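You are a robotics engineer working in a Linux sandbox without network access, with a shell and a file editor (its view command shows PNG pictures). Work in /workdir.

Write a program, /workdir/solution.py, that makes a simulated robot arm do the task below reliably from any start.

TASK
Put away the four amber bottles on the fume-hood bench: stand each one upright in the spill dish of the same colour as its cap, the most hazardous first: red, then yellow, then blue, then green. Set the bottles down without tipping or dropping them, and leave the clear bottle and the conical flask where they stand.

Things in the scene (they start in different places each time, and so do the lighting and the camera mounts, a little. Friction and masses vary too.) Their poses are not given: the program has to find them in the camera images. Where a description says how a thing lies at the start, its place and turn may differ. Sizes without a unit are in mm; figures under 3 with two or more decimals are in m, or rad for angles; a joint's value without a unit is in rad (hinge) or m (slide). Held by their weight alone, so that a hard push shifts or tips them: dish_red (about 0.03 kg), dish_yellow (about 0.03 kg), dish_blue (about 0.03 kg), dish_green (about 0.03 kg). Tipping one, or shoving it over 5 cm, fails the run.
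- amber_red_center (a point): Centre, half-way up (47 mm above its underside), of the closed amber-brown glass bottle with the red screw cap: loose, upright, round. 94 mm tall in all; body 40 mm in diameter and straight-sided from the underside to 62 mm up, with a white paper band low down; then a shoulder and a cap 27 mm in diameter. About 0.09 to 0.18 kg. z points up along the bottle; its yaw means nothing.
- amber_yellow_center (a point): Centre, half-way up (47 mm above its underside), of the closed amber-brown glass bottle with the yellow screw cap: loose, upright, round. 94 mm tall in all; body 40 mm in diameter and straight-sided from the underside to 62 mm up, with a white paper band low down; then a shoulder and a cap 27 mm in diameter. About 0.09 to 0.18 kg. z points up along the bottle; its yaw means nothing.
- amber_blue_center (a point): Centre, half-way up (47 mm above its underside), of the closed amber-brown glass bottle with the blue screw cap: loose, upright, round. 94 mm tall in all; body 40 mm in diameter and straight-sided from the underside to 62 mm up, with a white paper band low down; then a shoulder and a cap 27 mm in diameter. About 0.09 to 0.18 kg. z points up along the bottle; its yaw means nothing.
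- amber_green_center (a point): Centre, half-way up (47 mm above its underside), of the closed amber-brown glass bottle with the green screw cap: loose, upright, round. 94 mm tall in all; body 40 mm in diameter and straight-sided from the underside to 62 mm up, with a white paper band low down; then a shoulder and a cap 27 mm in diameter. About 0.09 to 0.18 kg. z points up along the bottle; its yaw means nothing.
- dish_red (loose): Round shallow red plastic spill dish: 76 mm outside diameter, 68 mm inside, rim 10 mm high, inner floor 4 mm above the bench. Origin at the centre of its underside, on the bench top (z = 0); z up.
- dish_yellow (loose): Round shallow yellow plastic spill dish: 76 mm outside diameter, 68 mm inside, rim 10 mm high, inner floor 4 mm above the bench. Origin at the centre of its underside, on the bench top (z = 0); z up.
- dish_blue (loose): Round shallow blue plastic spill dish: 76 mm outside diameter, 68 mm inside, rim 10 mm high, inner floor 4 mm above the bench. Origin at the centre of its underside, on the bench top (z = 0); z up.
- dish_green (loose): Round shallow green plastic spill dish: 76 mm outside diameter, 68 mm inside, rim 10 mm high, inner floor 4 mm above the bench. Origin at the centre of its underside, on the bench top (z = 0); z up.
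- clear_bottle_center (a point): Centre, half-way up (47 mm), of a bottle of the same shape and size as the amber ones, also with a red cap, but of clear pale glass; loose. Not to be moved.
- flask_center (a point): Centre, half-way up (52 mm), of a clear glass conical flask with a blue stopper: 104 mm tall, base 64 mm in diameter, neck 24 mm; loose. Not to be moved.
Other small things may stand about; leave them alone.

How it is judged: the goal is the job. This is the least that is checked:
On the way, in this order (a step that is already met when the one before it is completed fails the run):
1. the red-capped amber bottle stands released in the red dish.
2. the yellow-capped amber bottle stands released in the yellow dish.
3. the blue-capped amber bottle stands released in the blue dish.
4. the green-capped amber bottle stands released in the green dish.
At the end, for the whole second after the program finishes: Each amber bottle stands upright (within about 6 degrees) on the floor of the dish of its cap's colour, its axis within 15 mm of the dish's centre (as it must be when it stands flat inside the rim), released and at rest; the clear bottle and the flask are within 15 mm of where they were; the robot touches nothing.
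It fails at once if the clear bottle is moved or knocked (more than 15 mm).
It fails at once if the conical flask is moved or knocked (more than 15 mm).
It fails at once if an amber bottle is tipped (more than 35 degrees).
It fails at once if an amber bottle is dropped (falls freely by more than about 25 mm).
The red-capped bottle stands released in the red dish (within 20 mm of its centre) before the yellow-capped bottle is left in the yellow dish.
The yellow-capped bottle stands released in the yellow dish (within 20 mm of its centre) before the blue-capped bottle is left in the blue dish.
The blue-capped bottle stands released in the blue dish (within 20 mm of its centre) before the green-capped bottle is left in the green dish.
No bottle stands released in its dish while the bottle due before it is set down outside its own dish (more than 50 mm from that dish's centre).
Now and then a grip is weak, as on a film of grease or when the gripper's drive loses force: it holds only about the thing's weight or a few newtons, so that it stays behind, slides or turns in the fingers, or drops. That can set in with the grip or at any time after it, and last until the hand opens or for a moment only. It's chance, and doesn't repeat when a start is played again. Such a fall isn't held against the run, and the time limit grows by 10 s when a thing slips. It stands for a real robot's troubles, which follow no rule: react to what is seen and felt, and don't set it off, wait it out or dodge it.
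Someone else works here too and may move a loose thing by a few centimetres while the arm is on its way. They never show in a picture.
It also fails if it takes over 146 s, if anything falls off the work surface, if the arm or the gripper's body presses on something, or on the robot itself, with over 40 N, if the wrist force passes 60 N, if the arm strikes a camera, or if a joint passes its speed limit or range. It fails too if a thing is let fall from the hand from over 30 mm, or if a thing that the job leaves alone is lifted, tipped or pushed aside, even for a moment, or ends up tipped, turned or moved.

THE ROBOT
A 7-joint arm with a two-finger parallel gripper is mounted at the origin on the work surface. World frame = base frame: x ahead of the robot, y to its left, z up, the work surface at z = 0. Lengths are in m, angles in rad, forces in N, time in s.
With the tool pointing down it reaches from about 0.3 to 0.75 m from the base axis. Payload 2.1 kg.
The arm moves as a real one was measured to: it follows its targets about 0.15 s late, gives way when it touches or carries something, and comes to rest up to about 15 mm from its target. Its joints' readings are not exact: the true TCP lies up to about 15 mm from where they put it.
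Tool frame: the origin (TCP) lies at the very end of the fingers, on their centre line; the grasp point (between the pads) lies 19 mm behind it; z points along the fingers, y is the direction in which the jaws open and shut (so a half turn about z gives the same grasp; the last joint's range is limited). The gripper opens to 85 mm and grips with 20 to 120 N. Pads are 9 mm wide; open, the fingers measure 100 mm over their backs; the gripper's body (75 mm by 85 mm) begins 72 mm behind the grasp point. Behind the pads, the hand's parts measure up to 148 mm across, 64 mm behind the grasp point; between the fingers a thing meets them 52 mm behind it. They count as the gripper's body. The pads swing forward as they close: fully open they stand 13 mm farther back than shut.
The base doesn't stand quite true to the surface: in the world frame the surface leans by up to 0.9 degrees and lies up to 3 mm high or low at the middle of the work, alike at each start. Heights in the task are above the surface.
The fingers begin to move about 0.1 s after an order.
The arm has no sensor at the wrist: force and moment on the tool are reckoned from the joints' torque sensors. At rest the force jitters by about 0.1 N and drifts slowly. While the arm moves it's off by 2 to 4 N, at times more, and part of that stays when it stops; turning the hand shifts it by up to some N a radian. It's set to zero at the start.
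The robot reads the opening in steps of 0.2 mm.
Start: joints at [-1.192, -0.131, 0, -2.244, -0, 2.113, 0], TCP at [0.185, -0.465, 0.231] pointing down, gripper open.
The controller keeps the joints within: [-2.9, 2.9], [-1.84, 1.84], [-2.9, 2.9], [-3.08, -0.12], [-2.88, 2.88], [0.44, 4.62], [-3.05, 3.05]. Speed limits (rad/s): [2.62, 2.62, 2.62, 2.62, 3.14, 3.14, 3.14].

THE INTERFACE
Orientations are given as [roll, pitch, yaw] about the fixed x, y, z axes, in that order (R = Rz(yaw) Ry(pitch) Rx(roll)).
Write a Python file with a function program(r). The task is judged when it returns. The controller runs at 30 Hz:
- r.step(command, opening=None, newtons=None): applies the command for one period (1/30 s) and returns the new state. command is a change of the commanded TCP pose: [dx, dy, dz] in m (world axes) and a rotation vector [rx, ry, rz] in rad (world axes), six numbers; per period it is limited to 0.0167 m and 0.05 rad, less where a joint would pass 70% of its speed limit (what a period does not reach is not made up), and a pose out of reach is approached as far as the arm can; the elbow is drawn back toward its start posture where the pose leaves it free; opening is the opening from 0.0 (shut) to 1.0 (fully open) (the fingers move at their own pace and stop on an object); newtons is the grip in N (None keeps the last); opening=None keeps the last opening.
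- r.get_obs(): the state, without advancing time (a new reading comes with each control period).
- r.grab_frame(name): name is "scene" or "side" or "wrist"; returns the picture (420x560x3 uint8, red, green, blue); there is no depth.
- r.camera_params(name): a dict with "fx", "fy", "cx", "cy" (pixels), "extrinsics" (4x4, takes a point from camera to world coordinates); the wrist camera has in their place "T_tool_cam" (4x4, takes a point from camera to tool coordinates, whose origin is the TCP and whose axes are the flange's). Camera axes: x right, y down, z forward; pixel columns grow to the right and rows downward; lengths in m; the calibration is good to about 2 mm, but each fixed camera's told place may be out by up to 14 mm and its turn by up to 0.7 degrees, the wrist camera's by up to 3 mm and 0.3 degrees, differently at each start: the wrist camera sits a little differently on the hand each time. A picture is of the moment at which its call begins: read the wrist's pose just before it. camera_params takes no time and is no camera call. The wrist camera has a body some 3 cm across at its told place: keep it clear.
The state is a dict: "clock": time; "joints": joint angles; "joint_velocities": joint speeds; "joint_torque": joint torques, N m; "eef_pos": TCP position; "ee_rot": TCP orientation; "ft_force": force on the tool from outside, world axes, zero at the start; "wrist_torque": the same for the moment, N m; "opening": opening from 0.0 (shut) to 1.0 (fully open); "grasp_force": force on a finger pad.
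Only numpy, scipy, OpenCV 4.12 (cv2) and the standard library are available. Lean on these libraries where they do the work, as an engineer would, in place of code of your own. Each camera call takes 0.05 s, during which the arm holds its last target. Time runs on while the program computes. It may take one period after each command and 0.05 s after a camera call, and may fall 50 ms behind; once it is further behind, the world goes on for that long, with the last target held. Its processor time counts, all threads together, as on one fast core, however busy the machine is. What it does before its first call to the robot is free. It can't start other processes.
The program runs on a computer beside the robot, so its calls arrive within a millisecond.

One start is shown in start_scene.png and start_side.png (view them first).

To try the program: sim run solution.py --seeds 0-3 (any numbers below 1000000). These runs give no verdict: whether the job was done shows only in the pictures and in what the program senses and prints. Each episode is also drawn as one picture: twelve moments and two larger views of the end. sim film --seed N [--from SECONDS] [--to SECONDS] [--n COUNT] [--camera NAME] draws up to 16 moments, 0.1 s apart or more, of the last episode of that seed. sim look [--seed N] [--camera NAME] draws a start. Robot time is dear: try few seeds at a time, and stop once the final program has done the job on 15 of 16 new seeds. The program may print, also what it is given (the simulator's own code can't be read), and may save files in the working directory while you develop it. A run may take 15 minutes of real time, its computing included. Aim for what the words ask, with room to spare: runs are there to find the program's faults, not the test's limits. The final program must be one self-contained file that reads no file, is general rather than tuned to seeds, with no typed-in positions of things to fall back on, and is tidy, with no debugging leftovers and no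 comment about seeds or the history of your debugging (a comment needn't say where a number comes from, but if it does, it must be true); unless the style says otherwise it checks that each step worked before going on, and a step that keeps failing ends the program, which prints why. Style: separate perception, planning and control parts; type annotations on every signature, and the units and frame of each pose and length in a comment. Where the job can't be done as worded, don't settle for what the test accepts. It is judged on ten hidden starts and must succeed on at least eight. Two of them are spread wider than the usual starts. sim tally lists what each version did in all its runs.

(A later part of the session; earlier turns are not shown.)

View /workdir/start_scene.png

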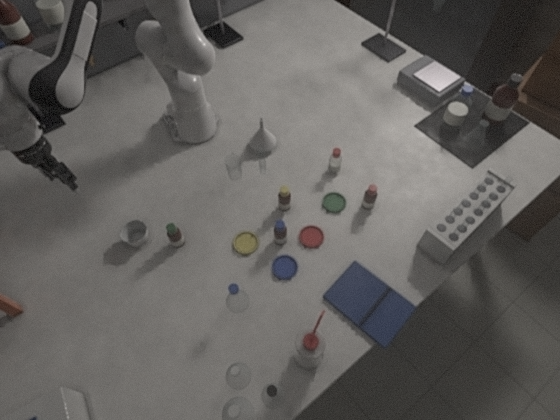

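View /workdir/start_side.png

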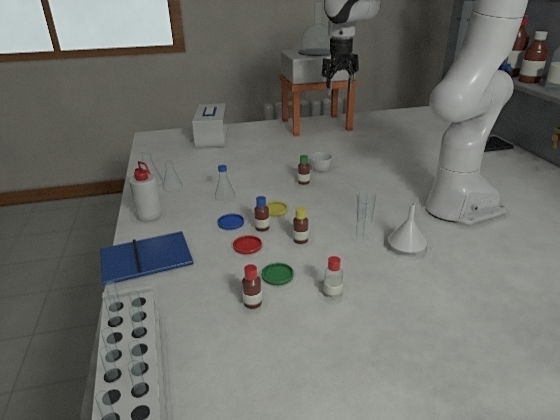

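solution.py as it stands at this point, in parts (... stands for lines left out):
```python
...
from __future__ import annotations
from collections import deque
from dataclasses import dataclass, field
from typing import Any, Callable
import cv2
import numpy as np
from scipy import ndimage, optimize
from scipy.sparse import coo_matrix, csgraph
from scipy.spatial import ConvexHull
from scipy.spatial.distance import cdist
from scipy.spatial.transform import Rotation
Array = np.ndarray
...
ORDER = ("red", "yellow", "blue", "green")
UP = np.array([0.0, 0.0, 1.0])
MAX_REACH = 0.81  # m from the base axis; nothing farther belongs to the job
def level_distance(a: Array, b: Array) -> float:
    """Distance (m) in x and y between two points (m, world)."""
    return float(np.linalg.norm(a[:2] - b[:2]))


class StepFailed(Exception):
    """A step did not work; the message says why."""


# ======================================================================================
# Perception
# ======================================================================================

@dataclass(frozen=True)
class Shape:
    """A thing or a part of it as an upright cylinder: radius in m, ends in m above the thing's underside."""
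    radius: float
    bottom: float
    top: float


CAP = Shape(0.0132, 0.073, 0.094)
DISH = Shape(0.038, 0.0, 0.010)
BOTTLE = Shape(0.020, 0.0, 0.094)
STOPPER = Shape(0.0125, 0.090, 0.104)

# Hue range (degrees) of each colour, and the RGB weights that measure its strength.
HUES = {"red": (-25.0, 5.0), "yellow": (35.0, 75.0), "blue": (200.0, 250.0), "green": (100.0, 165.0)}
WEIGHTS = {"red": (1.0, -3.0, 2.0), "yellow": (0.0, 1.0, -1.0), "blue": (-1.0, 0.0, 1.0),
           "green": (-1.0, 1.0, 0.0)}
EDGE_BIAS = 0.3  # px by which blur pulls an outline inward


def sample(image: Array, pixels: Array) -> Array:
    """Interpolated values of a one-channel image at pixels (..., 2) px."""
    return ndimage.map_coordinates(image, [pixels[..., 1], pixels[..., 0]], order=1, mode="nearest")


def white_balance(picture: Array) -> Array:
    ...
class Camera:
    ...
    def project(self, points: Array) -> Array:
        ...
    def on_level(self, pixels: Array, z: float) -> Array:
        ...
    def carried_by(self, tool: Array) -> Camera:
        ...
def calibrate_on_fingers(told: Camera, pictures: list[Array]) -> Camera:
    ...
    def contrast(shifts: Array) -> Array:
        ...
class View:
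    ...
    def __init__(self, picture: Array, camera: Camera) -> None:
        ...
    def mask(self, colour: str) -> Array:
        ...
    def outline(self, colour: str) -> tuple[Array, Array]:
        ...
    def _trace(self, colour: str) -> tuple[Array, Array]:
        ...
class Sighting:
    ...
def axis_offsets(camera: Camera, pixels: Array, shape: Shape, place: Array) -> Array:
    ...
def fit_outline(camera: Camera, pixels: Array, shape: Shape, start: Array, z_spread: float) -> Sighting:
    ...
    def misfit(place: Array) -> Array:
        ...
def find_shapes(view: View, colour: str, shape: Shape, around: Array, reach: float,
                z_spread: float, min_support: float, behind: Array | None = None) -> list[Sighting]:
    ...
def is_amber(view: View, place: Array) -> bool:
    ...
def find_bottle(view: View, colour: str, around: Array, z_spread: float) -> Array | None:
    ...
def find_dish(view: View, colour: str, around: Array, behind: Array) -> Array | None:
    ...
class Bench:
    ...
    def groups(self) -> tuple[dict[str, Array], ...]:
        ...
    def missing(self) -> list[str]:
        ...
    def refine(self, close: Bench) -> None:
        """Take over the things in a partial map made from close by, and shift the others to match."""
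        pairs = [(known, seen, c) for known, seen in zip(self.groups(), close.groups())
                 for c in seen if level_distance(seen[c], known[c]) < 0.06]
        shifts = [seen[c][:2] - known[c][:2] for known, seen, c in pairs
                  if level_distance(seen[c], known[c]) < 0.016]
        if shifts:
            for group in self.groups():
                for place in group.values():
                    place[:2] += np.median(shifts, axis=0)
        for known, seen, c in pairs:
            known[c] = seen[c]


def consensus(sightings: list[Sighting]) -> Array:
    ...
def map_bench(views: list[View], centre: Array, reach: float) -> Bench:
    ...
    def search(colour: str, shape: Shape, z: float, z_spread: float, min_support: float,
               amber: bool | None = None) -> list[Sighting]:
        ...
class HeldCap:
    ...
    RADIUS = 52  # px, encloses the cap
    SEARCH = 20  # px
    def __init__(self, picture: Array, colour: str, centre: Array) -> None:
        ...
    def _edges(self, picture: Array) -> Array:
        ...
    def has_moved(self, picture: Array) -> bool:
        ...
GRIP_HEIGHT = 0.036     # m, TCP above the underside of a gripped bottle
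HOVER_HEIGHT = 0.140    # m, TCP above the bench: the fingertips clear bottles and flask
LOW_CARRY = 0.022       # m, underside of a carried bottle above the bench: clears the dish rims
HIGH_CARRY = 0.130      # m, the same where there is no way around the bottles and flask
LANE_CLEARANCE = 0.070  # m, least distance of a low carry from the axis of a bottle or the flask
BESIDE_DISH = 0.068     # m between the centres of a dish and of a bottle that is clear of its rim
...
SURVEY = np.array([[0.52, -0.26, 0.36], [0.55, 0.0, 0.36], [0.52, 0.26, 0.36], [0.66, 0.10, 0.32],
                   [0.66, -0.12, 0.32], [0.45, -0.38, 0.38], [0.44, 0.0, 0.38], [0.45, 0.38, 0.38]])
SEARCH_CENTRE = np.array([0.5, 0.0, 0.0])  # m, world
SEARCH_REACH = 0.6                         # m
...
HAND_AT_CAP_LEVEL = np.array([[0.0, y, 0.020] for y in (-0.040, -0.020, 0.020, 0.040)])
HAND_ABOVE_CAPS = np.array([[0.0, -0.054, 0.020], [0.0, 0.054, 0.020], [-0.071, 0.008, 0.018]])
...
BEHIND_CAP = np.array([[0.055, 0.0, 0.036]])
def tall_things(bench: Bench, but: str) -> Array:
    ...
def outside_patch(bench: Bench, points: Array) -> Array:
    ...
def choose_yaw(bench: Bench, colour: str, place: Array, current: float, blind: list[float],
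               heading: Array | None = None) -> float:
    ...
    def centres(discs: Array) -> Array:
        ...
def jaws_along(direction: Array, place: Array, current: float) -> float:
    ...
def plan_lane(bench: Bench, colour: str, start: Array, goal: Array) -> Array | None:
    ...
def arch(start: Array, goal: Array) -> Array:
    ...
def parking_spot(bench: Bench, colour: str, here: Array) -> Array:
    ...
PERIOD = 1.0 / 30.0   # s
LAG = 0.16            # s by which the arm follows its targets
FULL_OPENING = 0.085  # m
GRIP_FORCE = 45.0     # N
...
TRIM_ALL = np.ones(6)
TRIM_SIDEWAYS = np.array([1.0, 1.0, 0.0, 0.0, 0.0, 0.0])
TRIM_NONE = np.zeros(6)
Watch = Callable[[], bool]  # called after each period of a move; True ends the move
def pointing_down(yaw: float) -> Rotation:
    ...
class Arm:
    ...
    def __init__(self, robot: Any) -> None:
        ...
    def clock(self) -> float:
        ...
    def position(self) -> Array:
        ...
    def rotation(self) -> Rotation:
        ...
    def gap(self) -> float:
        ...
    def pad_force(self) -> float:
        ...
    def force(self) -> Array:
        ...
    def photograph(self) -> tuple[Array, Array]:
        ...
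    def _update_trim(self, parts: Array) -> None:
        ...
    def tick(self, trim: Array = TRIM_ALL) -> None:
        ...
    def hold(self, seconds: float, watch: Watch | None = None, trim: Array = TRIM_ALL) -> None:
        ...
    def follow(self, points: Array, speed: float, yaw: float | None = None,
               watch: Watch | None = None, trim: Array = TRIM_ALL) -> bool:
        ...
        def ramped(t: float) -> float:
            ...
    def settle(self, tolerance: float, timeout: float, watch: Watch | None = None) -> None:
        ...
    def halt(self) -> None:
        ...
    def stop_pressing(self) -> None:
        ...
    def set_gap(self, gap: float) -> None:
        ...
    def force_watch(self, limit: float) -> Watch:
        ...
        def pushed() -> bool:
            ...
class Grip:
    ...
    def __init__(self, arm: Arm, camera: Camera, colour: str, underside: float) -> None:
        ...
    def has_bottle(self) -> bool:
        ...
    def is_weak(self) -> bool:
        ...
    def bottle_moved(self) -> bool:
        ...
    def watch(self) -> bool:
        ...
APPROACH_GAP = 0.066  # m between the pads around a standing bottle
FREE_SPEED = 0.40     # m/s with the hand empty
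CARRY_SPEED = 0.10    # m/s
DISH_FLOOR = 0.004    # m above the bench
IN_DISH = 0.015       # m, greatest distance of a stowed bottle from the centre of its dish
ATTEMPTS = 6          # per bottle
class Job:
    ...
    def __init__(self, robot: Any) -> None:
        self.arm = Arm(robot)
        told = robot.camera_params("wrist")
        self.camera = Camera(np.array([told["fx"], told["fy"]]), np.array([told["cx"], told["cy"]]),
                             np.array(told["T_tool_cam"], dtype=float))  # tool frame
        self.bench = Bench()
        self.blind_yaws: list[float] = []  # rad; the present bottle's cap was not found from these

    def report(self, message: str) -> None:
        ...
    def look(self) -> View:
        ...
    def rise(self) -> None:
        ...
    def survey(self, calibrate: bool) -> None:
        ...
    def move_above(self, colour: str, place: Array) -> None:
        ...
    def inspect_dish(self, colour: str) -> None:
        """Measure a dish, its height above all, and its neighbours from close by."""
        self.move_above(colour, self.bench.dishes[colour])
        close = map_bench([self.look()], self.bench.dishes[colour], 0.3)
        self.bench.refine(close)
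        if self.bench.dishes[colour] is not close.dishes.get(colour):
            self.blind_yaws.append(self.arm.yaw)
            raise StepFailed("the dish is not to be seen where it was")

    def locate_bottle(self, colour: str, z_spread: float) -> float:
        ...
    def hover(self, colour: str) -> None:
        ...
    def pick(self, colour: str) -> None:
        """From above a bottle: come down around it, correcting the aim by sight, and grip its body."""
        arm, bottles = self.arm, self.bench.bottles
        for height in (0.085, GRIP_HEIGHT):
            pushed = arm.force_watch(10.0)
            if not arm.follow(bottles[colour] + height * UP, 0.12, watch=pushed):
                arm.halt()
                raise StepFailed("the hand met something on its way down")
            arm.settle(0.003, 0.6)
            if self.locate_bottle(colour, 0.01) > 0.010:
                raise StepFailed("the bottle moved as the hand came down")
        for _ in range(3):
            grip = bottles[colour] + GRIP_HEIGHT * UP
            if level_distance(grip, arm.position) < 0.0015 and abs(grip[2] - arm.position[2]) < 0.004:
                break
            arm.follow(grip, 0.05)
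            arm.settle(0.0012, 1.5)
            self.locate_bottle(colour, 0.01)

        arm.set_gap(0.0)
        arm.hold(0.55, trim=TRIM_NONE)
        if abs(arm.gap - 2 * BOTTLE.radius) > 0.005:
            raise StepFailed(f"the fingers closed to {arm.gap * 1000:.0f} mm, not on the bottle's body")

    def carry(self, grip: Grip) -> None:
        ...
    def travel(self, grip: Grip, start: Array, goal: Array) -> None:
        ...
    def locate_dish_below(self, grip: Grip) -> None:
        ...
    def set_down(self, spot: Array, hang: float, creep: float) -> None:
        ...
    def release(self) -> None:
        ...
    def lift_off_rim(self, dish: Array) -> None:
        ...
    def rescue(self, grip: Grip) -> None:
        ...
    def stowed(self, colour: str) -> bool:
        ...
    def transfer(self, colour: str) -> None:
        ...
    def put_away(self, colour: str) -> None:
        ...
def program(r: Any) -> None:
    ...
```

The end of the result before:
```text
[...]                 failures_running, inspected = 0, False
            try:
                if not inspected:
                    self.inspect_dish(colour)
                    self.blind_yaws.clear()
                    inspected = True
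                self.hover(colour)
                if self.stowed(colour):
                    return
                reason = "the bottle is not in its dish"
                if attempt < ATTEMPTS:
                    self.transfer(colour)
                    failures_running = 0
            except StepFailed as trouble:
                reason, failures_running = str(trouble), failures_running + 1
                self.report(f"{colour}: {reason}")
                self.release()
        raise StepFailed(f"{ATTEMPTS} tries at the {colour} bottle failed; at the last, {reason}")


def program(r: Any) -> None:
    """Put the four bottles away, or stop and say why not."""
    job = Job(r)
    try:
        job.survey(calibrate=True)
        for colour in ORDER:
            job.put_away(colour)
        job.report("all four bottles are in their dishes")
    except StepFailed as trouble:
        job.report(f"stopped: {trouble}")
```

```bash
cd /workdir; python3 - <<'E'
s=open('solution.py').read()
def rep(a,b,n=1):
    global s
    assert s.count(a)>=1,a
    s=s.replace(a,b)
rep('''        self.move_above(colour, self.bench.dishes[colour])
        close = map_bench([self.look()], self.bench.dishes[colour], 0.3)
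        self.bench.refine(close)
        if self.bench.dishes[colour] is not close.dishes.get(colour):
            self.blind_yaws.append(self.arm.yaw)
            raise StepFailed("the dish is not to be seen where it was")
''','''        expected = self.bench.dishes[colour]
        self.move_above(colour, expected)
        close = map_bench([self.look()], expected, 0.3)
        if colour not in close.dishes or level_distance(close.dishes[colour], expected) >= SAME_THING:
            self.blind_yaws.append(self.arm.yaw)
            raise StepFailed("the dish is not to be seen where it was")
        self.bench.refine(close)
''')
rep("known[c]) < 0.06]","known[c]) < SAME_THING]")
rep("EDGE_BIAS = 0.3  # px by which blur pulls an outline inward\n","EDGE_BIAS = 0.3    # px by which blur pulls an outline inward\nSAME_THING = 0.06  # m within which a new sighting is taken for the known thing of its kind\n")
rep('''            self.locate_bottle(colour, 0.01)

        arm.set_gap(0.0)''','''            self.locate_bottle(colour, 0.01)
        if level_distance(bottles[colour], arm.position) > 0.0035:
            raise StepFailed("the hand cannot be centred on the bottle")

        arm.set_gap(0.0)''')
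rep("# rad; the present bottle's cap was not found from these","# rad; from these the present cap or dish was not found")
open('solution.py','w').write(s)
E
sed -n 320,420p solution.py | head -5; sim run solution.py --seeds 100-107
```

```text
            bench.bottles[colour] = consensus(seen)
    for colour, shape in (("red", CAP), ("blue", STOPPER)):
        taken = [group[colour] for group in (bench.bottles, bench.dishes) if colour in group]
        if seen := [s for s in search(colour, shape, level, 0.001, 0.78, amber=False)
                    if all(level_distance(s.place, place) > 0.045 for place in taken)]:
seed 100: ran (92.88 s, 0.23 s of it while the program computed)
  peaks (forces smoothed over 0.04 s; joint_speed as a share of its limit): {'wrist_N': 9.6, 'joint_speed': 0.59}
  printed:
      14.6 s  red: the grip went to 16 N at a gap of 39 mm; putting the bottle down
      34.2 s  red: the bottle stands 3 mm from the centre of its dish
      49.9 s  yellow: the bottle stands 1 mm from the centre of its dish
      69.3 s  blue: the bottle stands 2 mm from the centre of its dish
      91.5 s  green: the bottle stands 4 mm from the centre of its dish
      91.5 s  all four bottles are in their dishes
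seed 101: ran (79.36 s, 0.14 s of it while the program computed)
  peaks (forces smoothed over 0.04 s; joint_speed as a share of its limit): {'wrist_N': 10.52, 'joint_speed': 0.66}
  printed:
      22.2 s  red: the bottle stands 2 mm from the centre of its dish
      41.2 s  yellow: the bottle stands 4 mm from the centre of its dish
      60.8 s  blue: the bottle stands 2 mm from the centre of its dish
      78.0 s  green: the bottle stands 3 mm from the centre of its dish
      78.0 s  all four bottles are in their dishes
seed 102: ran (89.57 s, 0.12 s of it while the program computed)
  peaks (forces smoothed over 0.04 s; joint_speed as a share of its limit): {'wrist_N': 7.35, 'joint_speed': 0.63}; upsets: ['amber_red was moved 26 mm at 5.8 s']
  printed:
      20.1 s  red: the bottle stands 1 mm from the centre of its dish
      28.4 s  yellow: the grip went to 16 N at a gap of 39 mm; putting the bottle down
      46.3 s  yellow: the bottle stands 1 mm from the centre of its dish
      63.2 s  blue: the bottle stands 2 mm from the centre of its dish
      72.5 s  green: the grip went to 12 N at a gap of 39 mm; putting the bottle down
      88.2 s  green: the bottle stands 4 mm from the centre of its dish
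      88.2 s  all four bottles are in their dishes
seed 103: ran (83.81 s, 0.19 s of it while the program computed)
  peaks (forces smoothed over 0.04 s; joint_speed as a share of its limit): {'wrist_N': 8.95, 'joint_speed': 0.51}; upsets: ['amber_red was moved 18 mm at 8.8 s']
  printed:
      29.5 s  red: the bottle stands 5 mm from the centre of its dish
      52.5 s  yellow: the bottle stands 3 mm from the centre of its dish
      67.5 s  blue: the bottle stands 2 mm from the centre of its dish
      82.5 s  green: the bottle stands 2 mm from the centre of its dish
      82.5 s  all four bottles are in their dishes
seed 104: ran (76.41 s, 0.17 s of it while the program computed)
  peaks (forces smoothed over 0.04 s; joint_speed as a share of its limit): {'wrist_N': 9.17, 'joint_speed': 0.47}
  printed:
      24.2 s  red: the bottle stands 2 mm from the centre of its dish
      33.3 s  yellow: no free lane, carrying over the top
      42.9 s  yellow: the bottle stands 1 mm from the centre of its dish
      60.6 s  blue: the bottle stands 3 mm from the centre of its dish
      75.1 s  green: the bottle stands 1 mm from the centre of its dish
      75.1 s  all four bottles are in their dishes
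seed 105: ran (80.2 s, 0.23 s of it while the program computed)
  peaks (forces smoothed over 0.04 s; joint_speed as a share of its limit): {'wrist_N': 7.45, 'joint_speed': 0.5}; upsets: ['amber_red was moved 29 mm at 8.4 s']
  printed:
      22.4 s  red: the bottle stands 3 mm from the centre of its dish
      40.0 s  yellow: the bottle stands 2 mm from the centre of its dish
      56.9 s  blue: the bottle stands 1 mm from the centre of its dish
      78.8 s  green: the bottle stands 2 mm from the centre of its dish
      78.8 s  all four bottles are in their dishes
seed 106: ran (83.98 s, 0.47 s of it while the program computed)
  peaks (forces smoothed over 0.04 s; joint_speed as a share of its limit): {'wrist_N': 9.73, 'joint_speed': 0.45}
  printed:
      28.2 s  red: the bottle stands 2 mm from the centre of its dish
      45.6 s  yellow: the bottle stands 2 mm from the centre of its dish
      62.3 s  blue: the bottle stands 1 mm from the centre of its dish
      72.5 s  green: no free lane, carrying over the top
      82.6 s  green: the bottle stands 1 mm from the centre of its dish
      82.6 s  all four bottles are in their dishes
seed 107: ran (86.33 s, 0.19 s of it while the program computed)
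  peaks (forces smoothed over 0.04 s; joint_speed as a share of its limit): {'wrist_N': 8.14, 'joint_speed': 0.6}
  printed:
      27.1 s  red: the bottle stands 2 mm from the centre of its dish
      44.4 s  yellow: the bottle stands 2 mm from the centre of its dish
      59.2 s  blue: the bottle stands 1 mm from the centre of its dish
      67.3 s  green: the grip went to 16 N at a gap of 39 mm; putting the bottle down
      85.0 s  green: the bottle stands 2 mm from the centre of its dish
      85.0 s  all four bottles are in their dishes
seed 100 drawn, picture: /workdir/pics/film_34_100.png
seed 101 drawn, picture: /workdir/pics/film_34_101.png
seed 102 drawn, picture: /workdir/pics/film_34_102.png
seed 103 drawn, picture: /workdir/pics/film_34_103.png
seed 104 drawn, picture: /workdir/pics/film_34_104.png
seed 105 drawn, picture: /workdir/pics/film_34_105.png
seed 106 drawn, picture: /workdir/pics/film_34_106.png
seed 107 drawn, picture: /workdir/pics/film_34_107.png
8 run
```

```bash
cd /workdir; sim run solution.py --seeds 108-115 | grep -v drawn; python3 - <<'E'
import cv2,glob,numpy as np,os
out=[]
for s in range(100,116):
    f=max(glob.glob(f'pics/film_*_{s}.png'),key=os.path.getmtime); im=cv2.imread(f)
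    a=cv2.resize(im[50:190,60:230],(413,340),interpolation=cv2.INTER_CUBIC); b=cv2.resize(im[450+50:450+190,960:1130],(413,340),interpolation=cv2.INTER_CUBIC)
    c=im[770:1110,690:1110].copy(); cv2.putText(c,str(s),(5,25),0,.8,(0,255,255),2); out.append(c)
cv2.imwrite('m0.png',np.vstack([np.hstack(out[i:i+4]) for i in range(0,16,4)]))
E
```

View /workdir/m0.png

```text
seed 108: ran (76.97 s, 0.15 s of it while the program computed)
  peaks (forces smoothed over 0.04 s; joint_speed as a share of its limit): {'wrist_N': 7.45, 'joint_speed': 0.57}; upsets: ['amber_red was moved 27 mm at 5.9 s']
  printed:
      20.2 s  red: the bottle stands 1 mm from the centre of its dish
      36.5 s  yellow: the bottle stands 2 mm from the centre of its dish
      58.7 s  blue: the bottle stands 0 mm from the centre of its dish
      75.6 s  green: the bottle stands 2 mm from the centre of its dish
      75.6 s  all four bottles are in their dishes
seed 109: ran (102.76 s, 0.21 s of it while the program computed)
  peaks (forces smoothed over 0.04 s; joint_speed as a share of its limit): {'wrist_N': 9.42, 'joint_speed': 0.5}
  printed:
      16.9 s  red: the grip went to 14 N at a gap of 39 mm; putting the bottle down
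      27.0 s  red: the grip went to 8 N at a gap of 40 mm; putting the bottle down
      46.0 s  red: the bottle stands 2 mm from the centre of its dish
      67.8 s  yellow: the bottle stands 2 mm from the centre of its dish
      85.3 s  blue: the bottle stands 1 mm from the centre of its dish
     101.4 s  green: the bottle stands 1 mm from the centre of its dish
     101.4 s  all four bottles are in their dishes
seed 110: ran (87.53 s, 0.16 s of it while the program computed)
  peaks (forces smoothed over 0.04 s; joint_speed as a share of its limit): {'wrist_N': 9.29, 'joint_speed': 0.45}
  printed:
      23.5 s  red: the bottle stands 3 mm from the centre of its dish
      44.9 s  yellow: the bottle stands 2 mm from the centre of its dish
      62.6 s  blue: the bottle stands 3 mm from the centre of its dish
      86.2 s  green: the bottle stands 1 mm from the centre of its dish
      86.2 s  all four bottles are in their dishes
seed 111: ran (76.56 s, 0.17 s of it while the program computed)
  peaks (forces smoothed over 0.04 s; joint_speed as a share of its limit): {'wrist_N': 8.53, 'joint_speed': 0.7}
  printed:
      22.3 s  red: the bottle stands 1 mm from the centre of its dish
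      39.4 s  yellow: the bottle stands 1 mm from the centre of its dish
      56.8 s  blue: the bottle stands 2 mm from the centre of its dish
      75.2 s  green: the bottle stands 1 mm from the centre of its dish
      75.2 s  all four bottles are in their dishes
seed 112: ran (77.04 s, 0.14 s of it while the program computed)
  peaks (forces smoothed over 0.04 s; joint_speed as a share of its limit): {'wrist_N': 9.28, 'joint_speed': 0.54}
  printed:
      22.3 s  red: the bottle stands 1 mm from the centre of its dish
      40.2 s  yellow: the bottle stands 4 mm from the centre of its dish
      60.1 s  blue: the bottle stands 1 mm from the centre of its dish
      75.7 s  green: the bottle stands 1 mm from the centre of its dish
      75.7 s  all four bottles are in their dishes
seed 113: ran (94.03 s, 0.15 s of it while the program computed)
  peaks (forces smoothed over 0.04 s; joint_speed as a share of its limit): {'wrist_N': 9.4, 'joint_speed': 0.46}
  printed:
      24.4 s  red: the bottle stands 3 mm from the centre of its dish
      45.5 s  yellow: the bottle stands 4 mm from the centre of its dish
      55.0 s  blue: the grip went to 15 N at a gap of 39 mm; putting the bottle down
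      73.5 s  blue: the bottle stands 3 mm from the centre of its dish
      92.7 s  green: the bottle stands 2 mm from the centre of its dish
      92.7 s  all four bottles are in their dishes
seed 114: ran (76.85 s, 0.17 s of it while the program computed)
  peaks (forces smoothed over 0.04 s; joint_speed as a share of its limit): {'wrist_N': 7.54, 'joint_speed': 0.62}
  printed:
      21.7 s  red: the bottle stands 1 mm from the centre of its dish
      38.7 s  yellow: the bottle stands 1 mm from the centre of its dish
      57.0 s  blue: the bottle stands 1 mm from the centre of its dish
      75.5 s  green: the bottle stands 1 mm from the centre of its dish
      75.5 s  all four bottles are in their dishes
seed 115: ran (76.37 s, 0.15 s of it while the program computed)
  peaks (forces smoothed over 0.04 s; joint_speed as a share of its limit): {'wrist_N': 9.31, 'joint_speed': 0.66}
  printed:
      20.0 s  red: the bottle stands 2 mm from the centre of its dish
      41.1 s  yellow: the bottle stands 1 mm from the centre of its dish
      57.4 s  blue: the bottle stands 4 mm from the centre of its dish
      75.0 s  green: the bottle stands 3 mm from the centre of its dish
      75.0 s  all four bottles are in their dishes
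8 run
```

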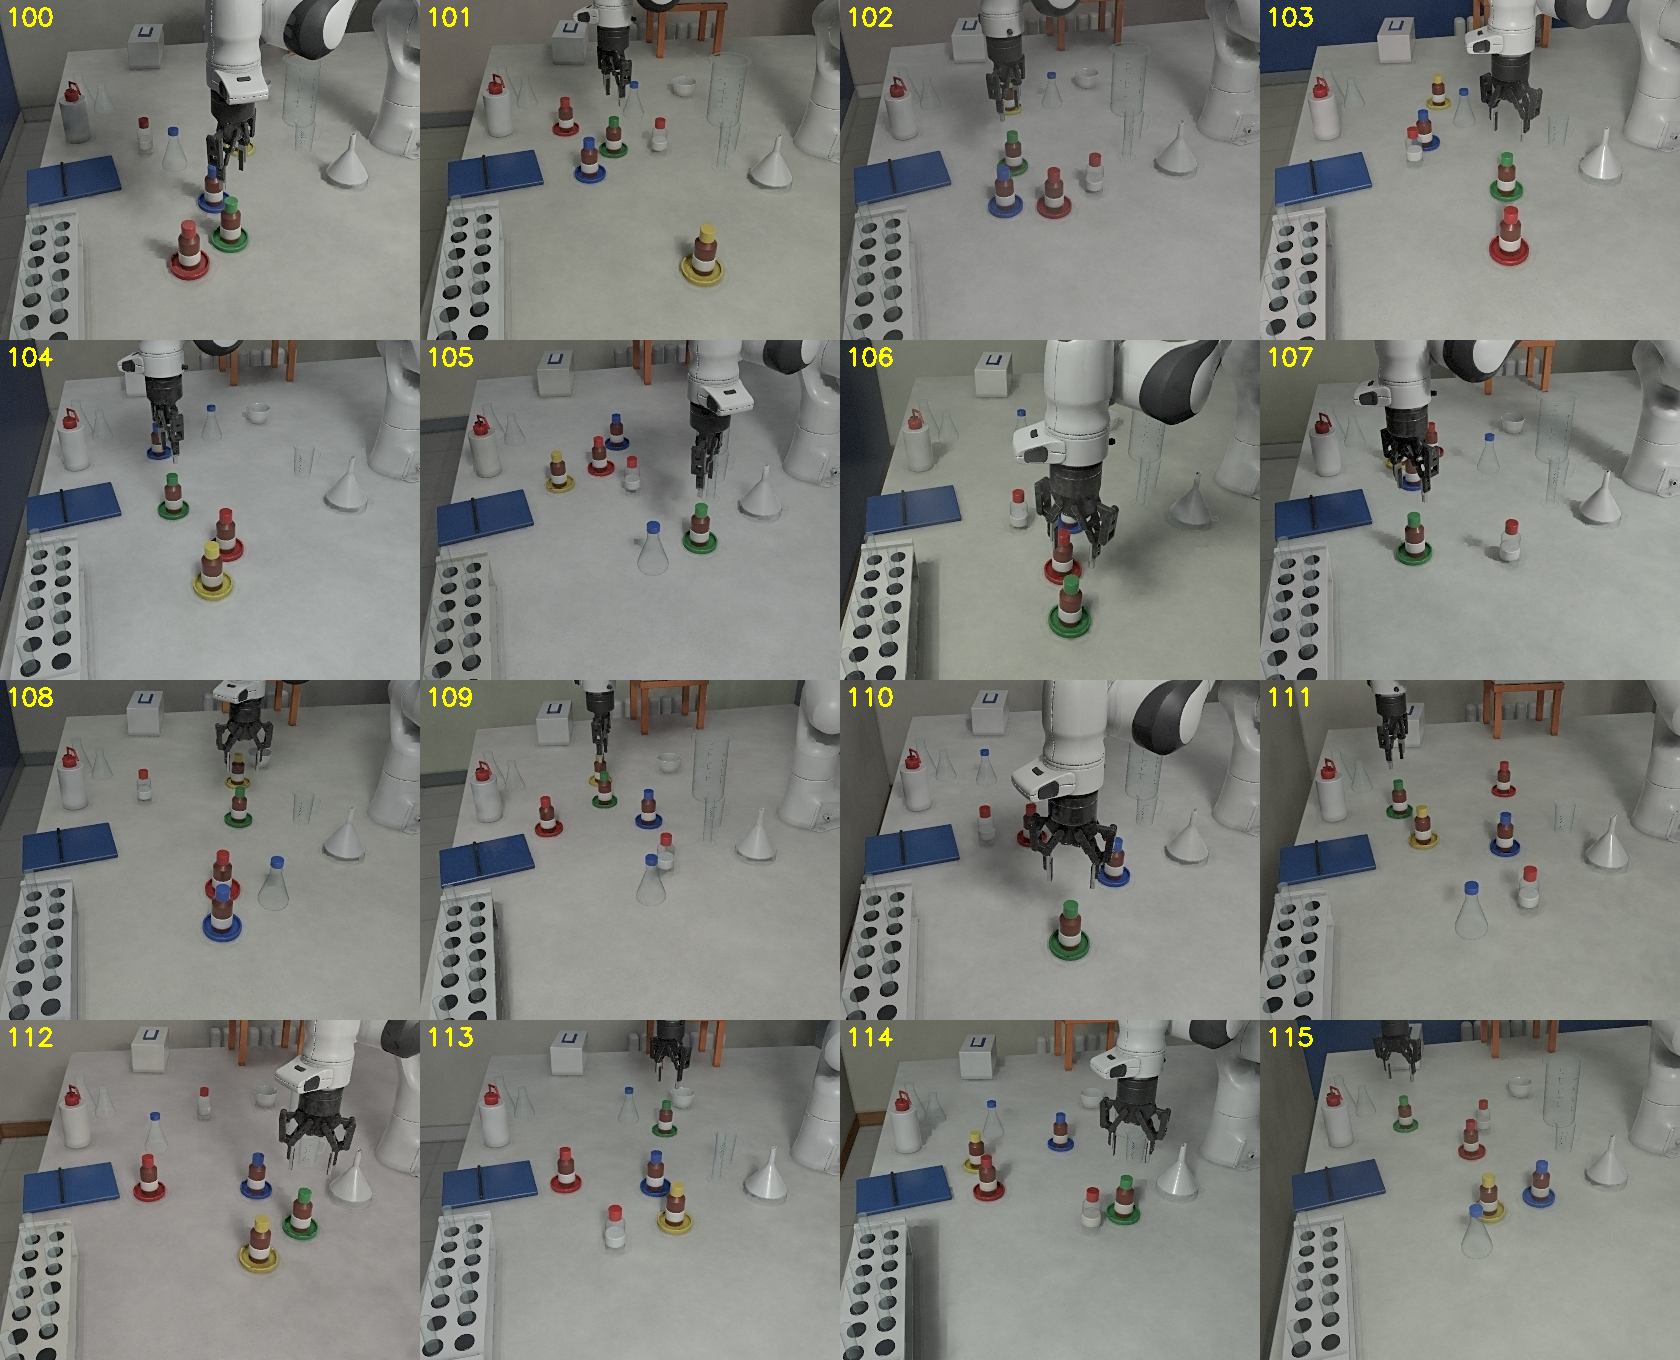

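```bash
cd /workdir; python3 - <<'E'
import cv2,glob,numpy as np,os
out=[]
for s in range(100,116):
    f=max(glob.glob(f'pics/film_*_{s}.png'),key=os.path.getmtime); im=cv2.imread(f)
    a=im[55:185,55:225];b=im[505:635,955:1125]
    c=np.hstack([cv2.resize(x,None,fx=2,fy=2,interpolation=cv2.INTER_CUBIC) for x in (a,b)]); c=cv2.convertScaleAbs(c,alpha=1.35); cv2.putText(c,str(s),(5,25),0,.8,(0,255,255),2); out.append(c)
out+=[out[0]*0]*2
cv2.imwrite('m0.png',np.vstack([np.hstack(out[i:i+3]) for i in range(0,18,3)]))
E
sim tally solution.py; python3 - <<'E'
import ast
t=ast.parse(open('/workdir/solution.py').read())
print([f.name for f in ast.walk(t) if isinstance(f,ast.FunctionDef) and (f.returns is None or any(a.annotation is None and a.arg!='self' for a in f.args.args))])
E
grep -niE "seed|debug|open\(" solution.py; wc -l solution.py
```

View /workdir/m0.png

```text
version 1, probe.py: 1 runs, on seeds 0; peak wrist force 0 N, highest fall 0 mm, largest shift of a thing to be left alone 0 mm
version 2, probe.py: 3 runs, on seeds 1,4,6; peak wrist force 1 N, highest fall 0 mm, largest shift of a thing to be left alone 0 mm
version 3, dev.py: 2 runs, on seeds 1,6; peak wrist force 9 N, highest fall 0 mm, largest shift of a thing to be left alone 0 mm
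version 4, dev.py: 3 runs, on seeds 1-3; peak wrist force 9 N, highest fall 0 mm, largest shift of a thing to be left alone 0 mm
version 5, dev.py: 3 runs, on seeds 1,4,6; peak wrist force 4 N, highest fall 0 mm, largest shift of a thing to be left alone 0 mm
version 6, dev.py: 6 runs, on seeds 10-15; peak wrist force 10 N, highest fall 0 mm, largest shift of a thing to be left alone 0 mm
version 7, dev.py: 2 runs, on seeds 14-15; peak wrist force 9 N, highest fall 0 mm, largest shift of a thing to be left alone 0 mm
version 8, inj.py: 2 runs, on seeds 16-17; peak wrist force 17 N, highest fall 8 mm, largest shift of a thing to be left alone 0 mm
version 9, inj.py: 2 runs, on seeds 15,17; peak wrist force 10 N, highest fall 10 mm, largest shift of a thing to be left alone 0 mm
version 10, inj.py: 2 runs, on seeds 15,17; peak wrist force 11 N, highest fall 12 mm, largest shift of a thing to be left alone 0 mm
version 11, solution.py as it stands: 16 runs, on seeds 100-115; peak wrist force 10 N, highest fall 0 mm, largest shift of a thing to be left alone 0 mm
[]
993 solution.py
```

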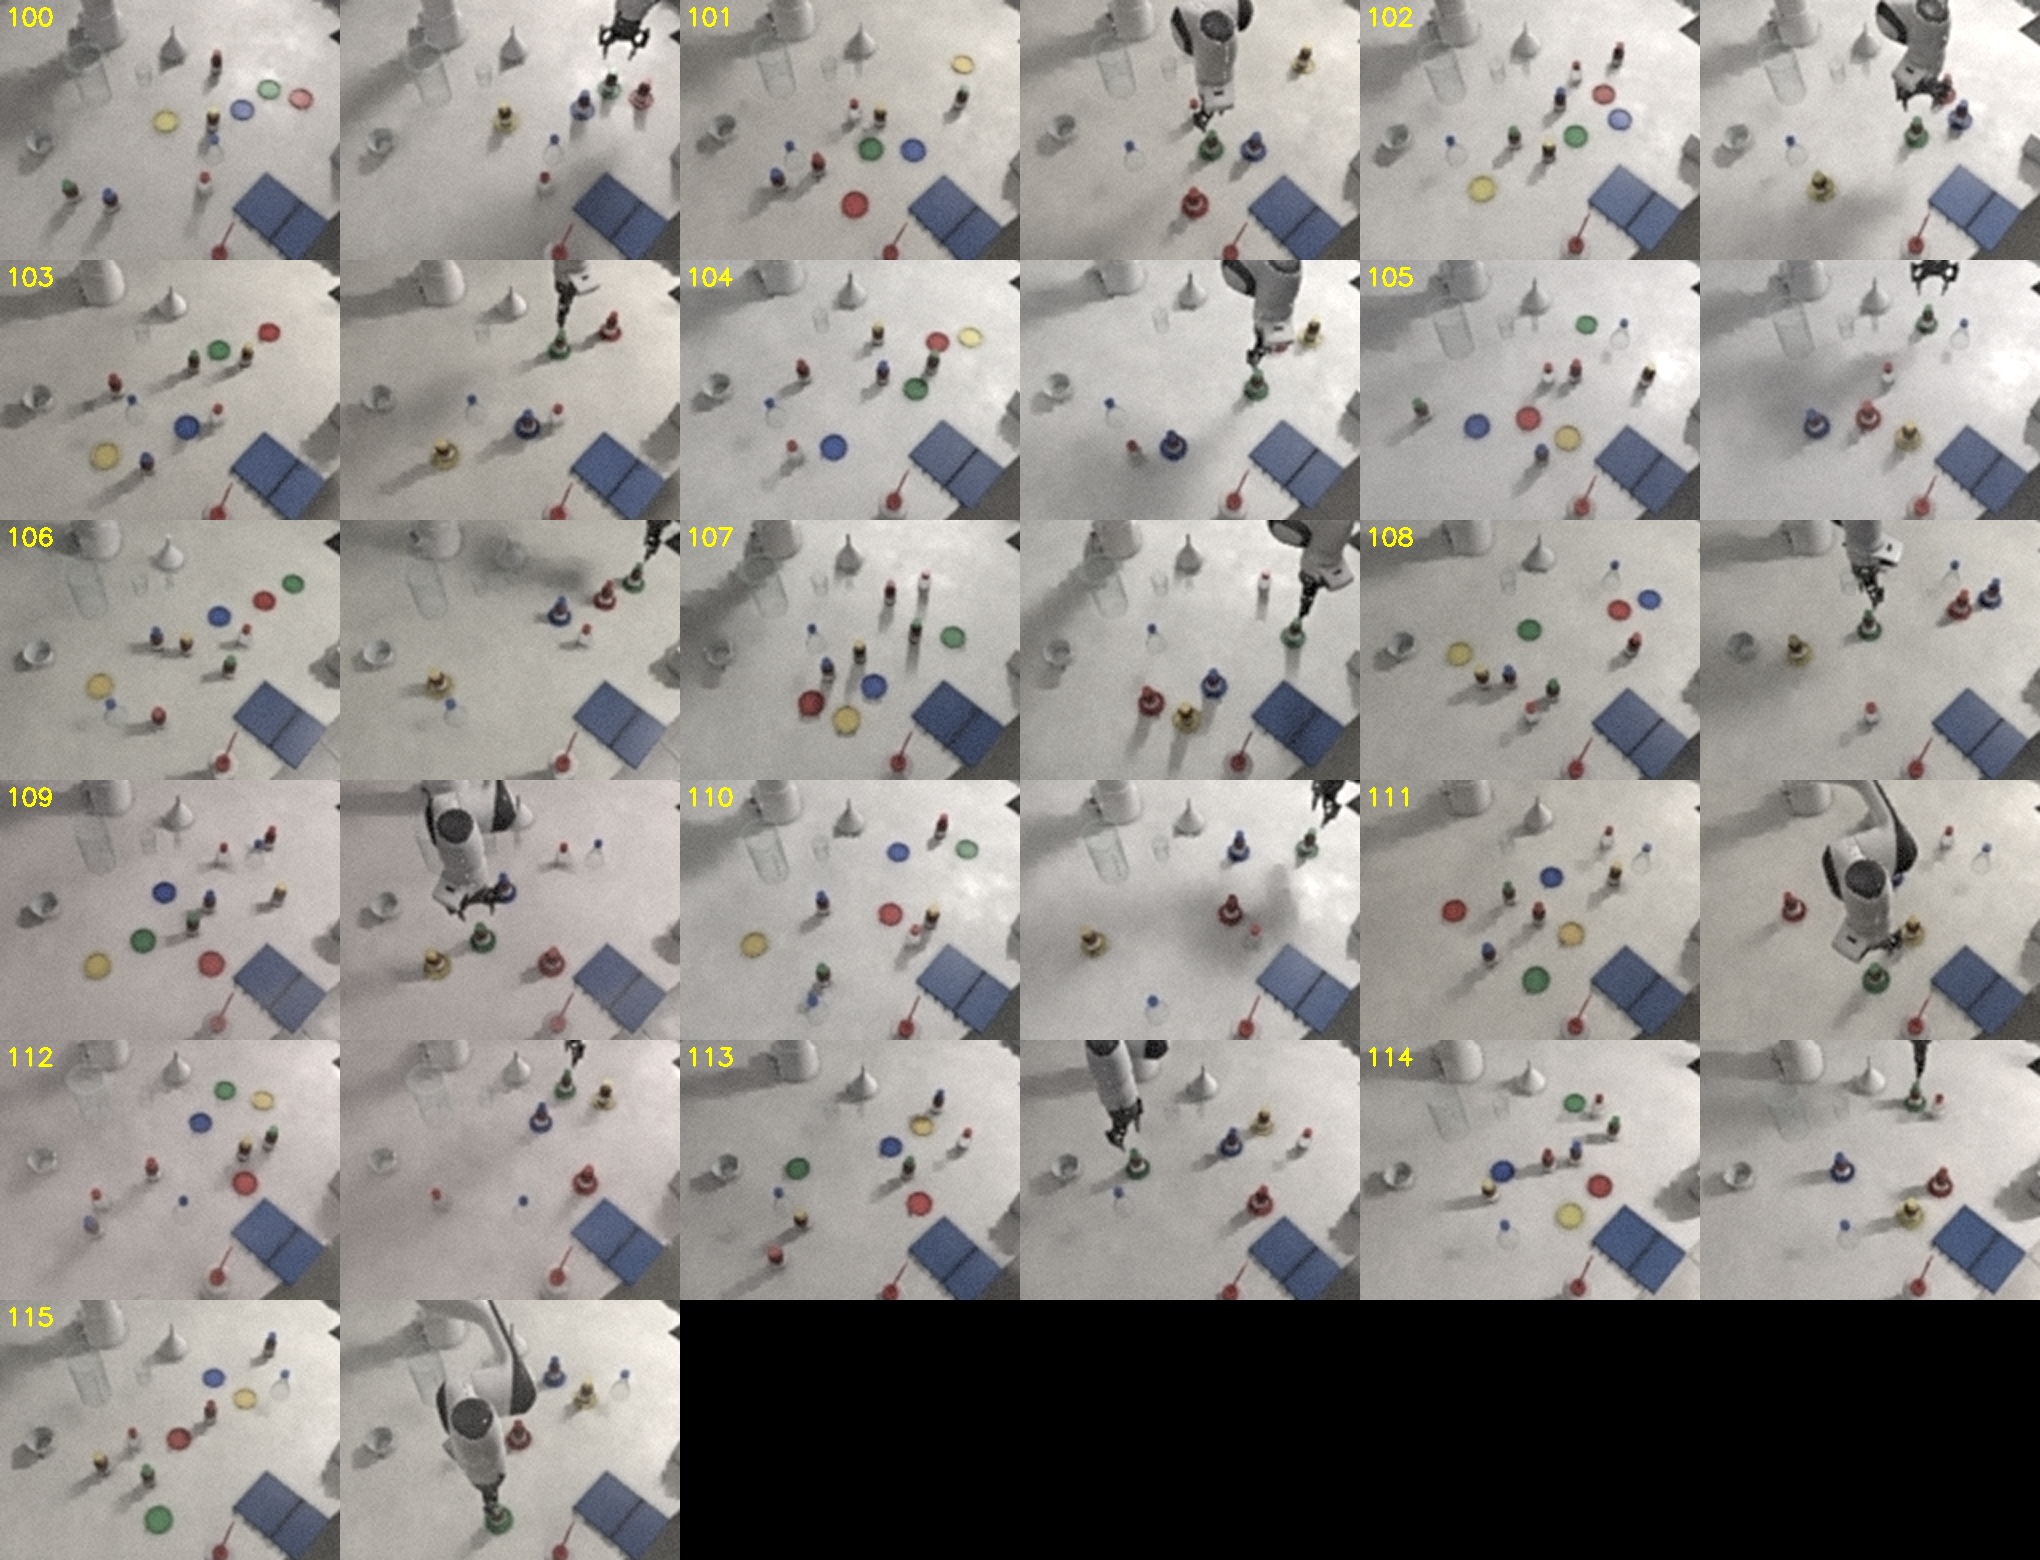

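```bash
cd /workdir; rm -rf data old __pycache__ t[0-9]*.py x_*.py inj.py dev.py mkdev.py probe.py perc.py rec.py ev.py m*.png p_*.png; ls
```

```text
pics
solution.py
start_scene.png
start_side.png
```

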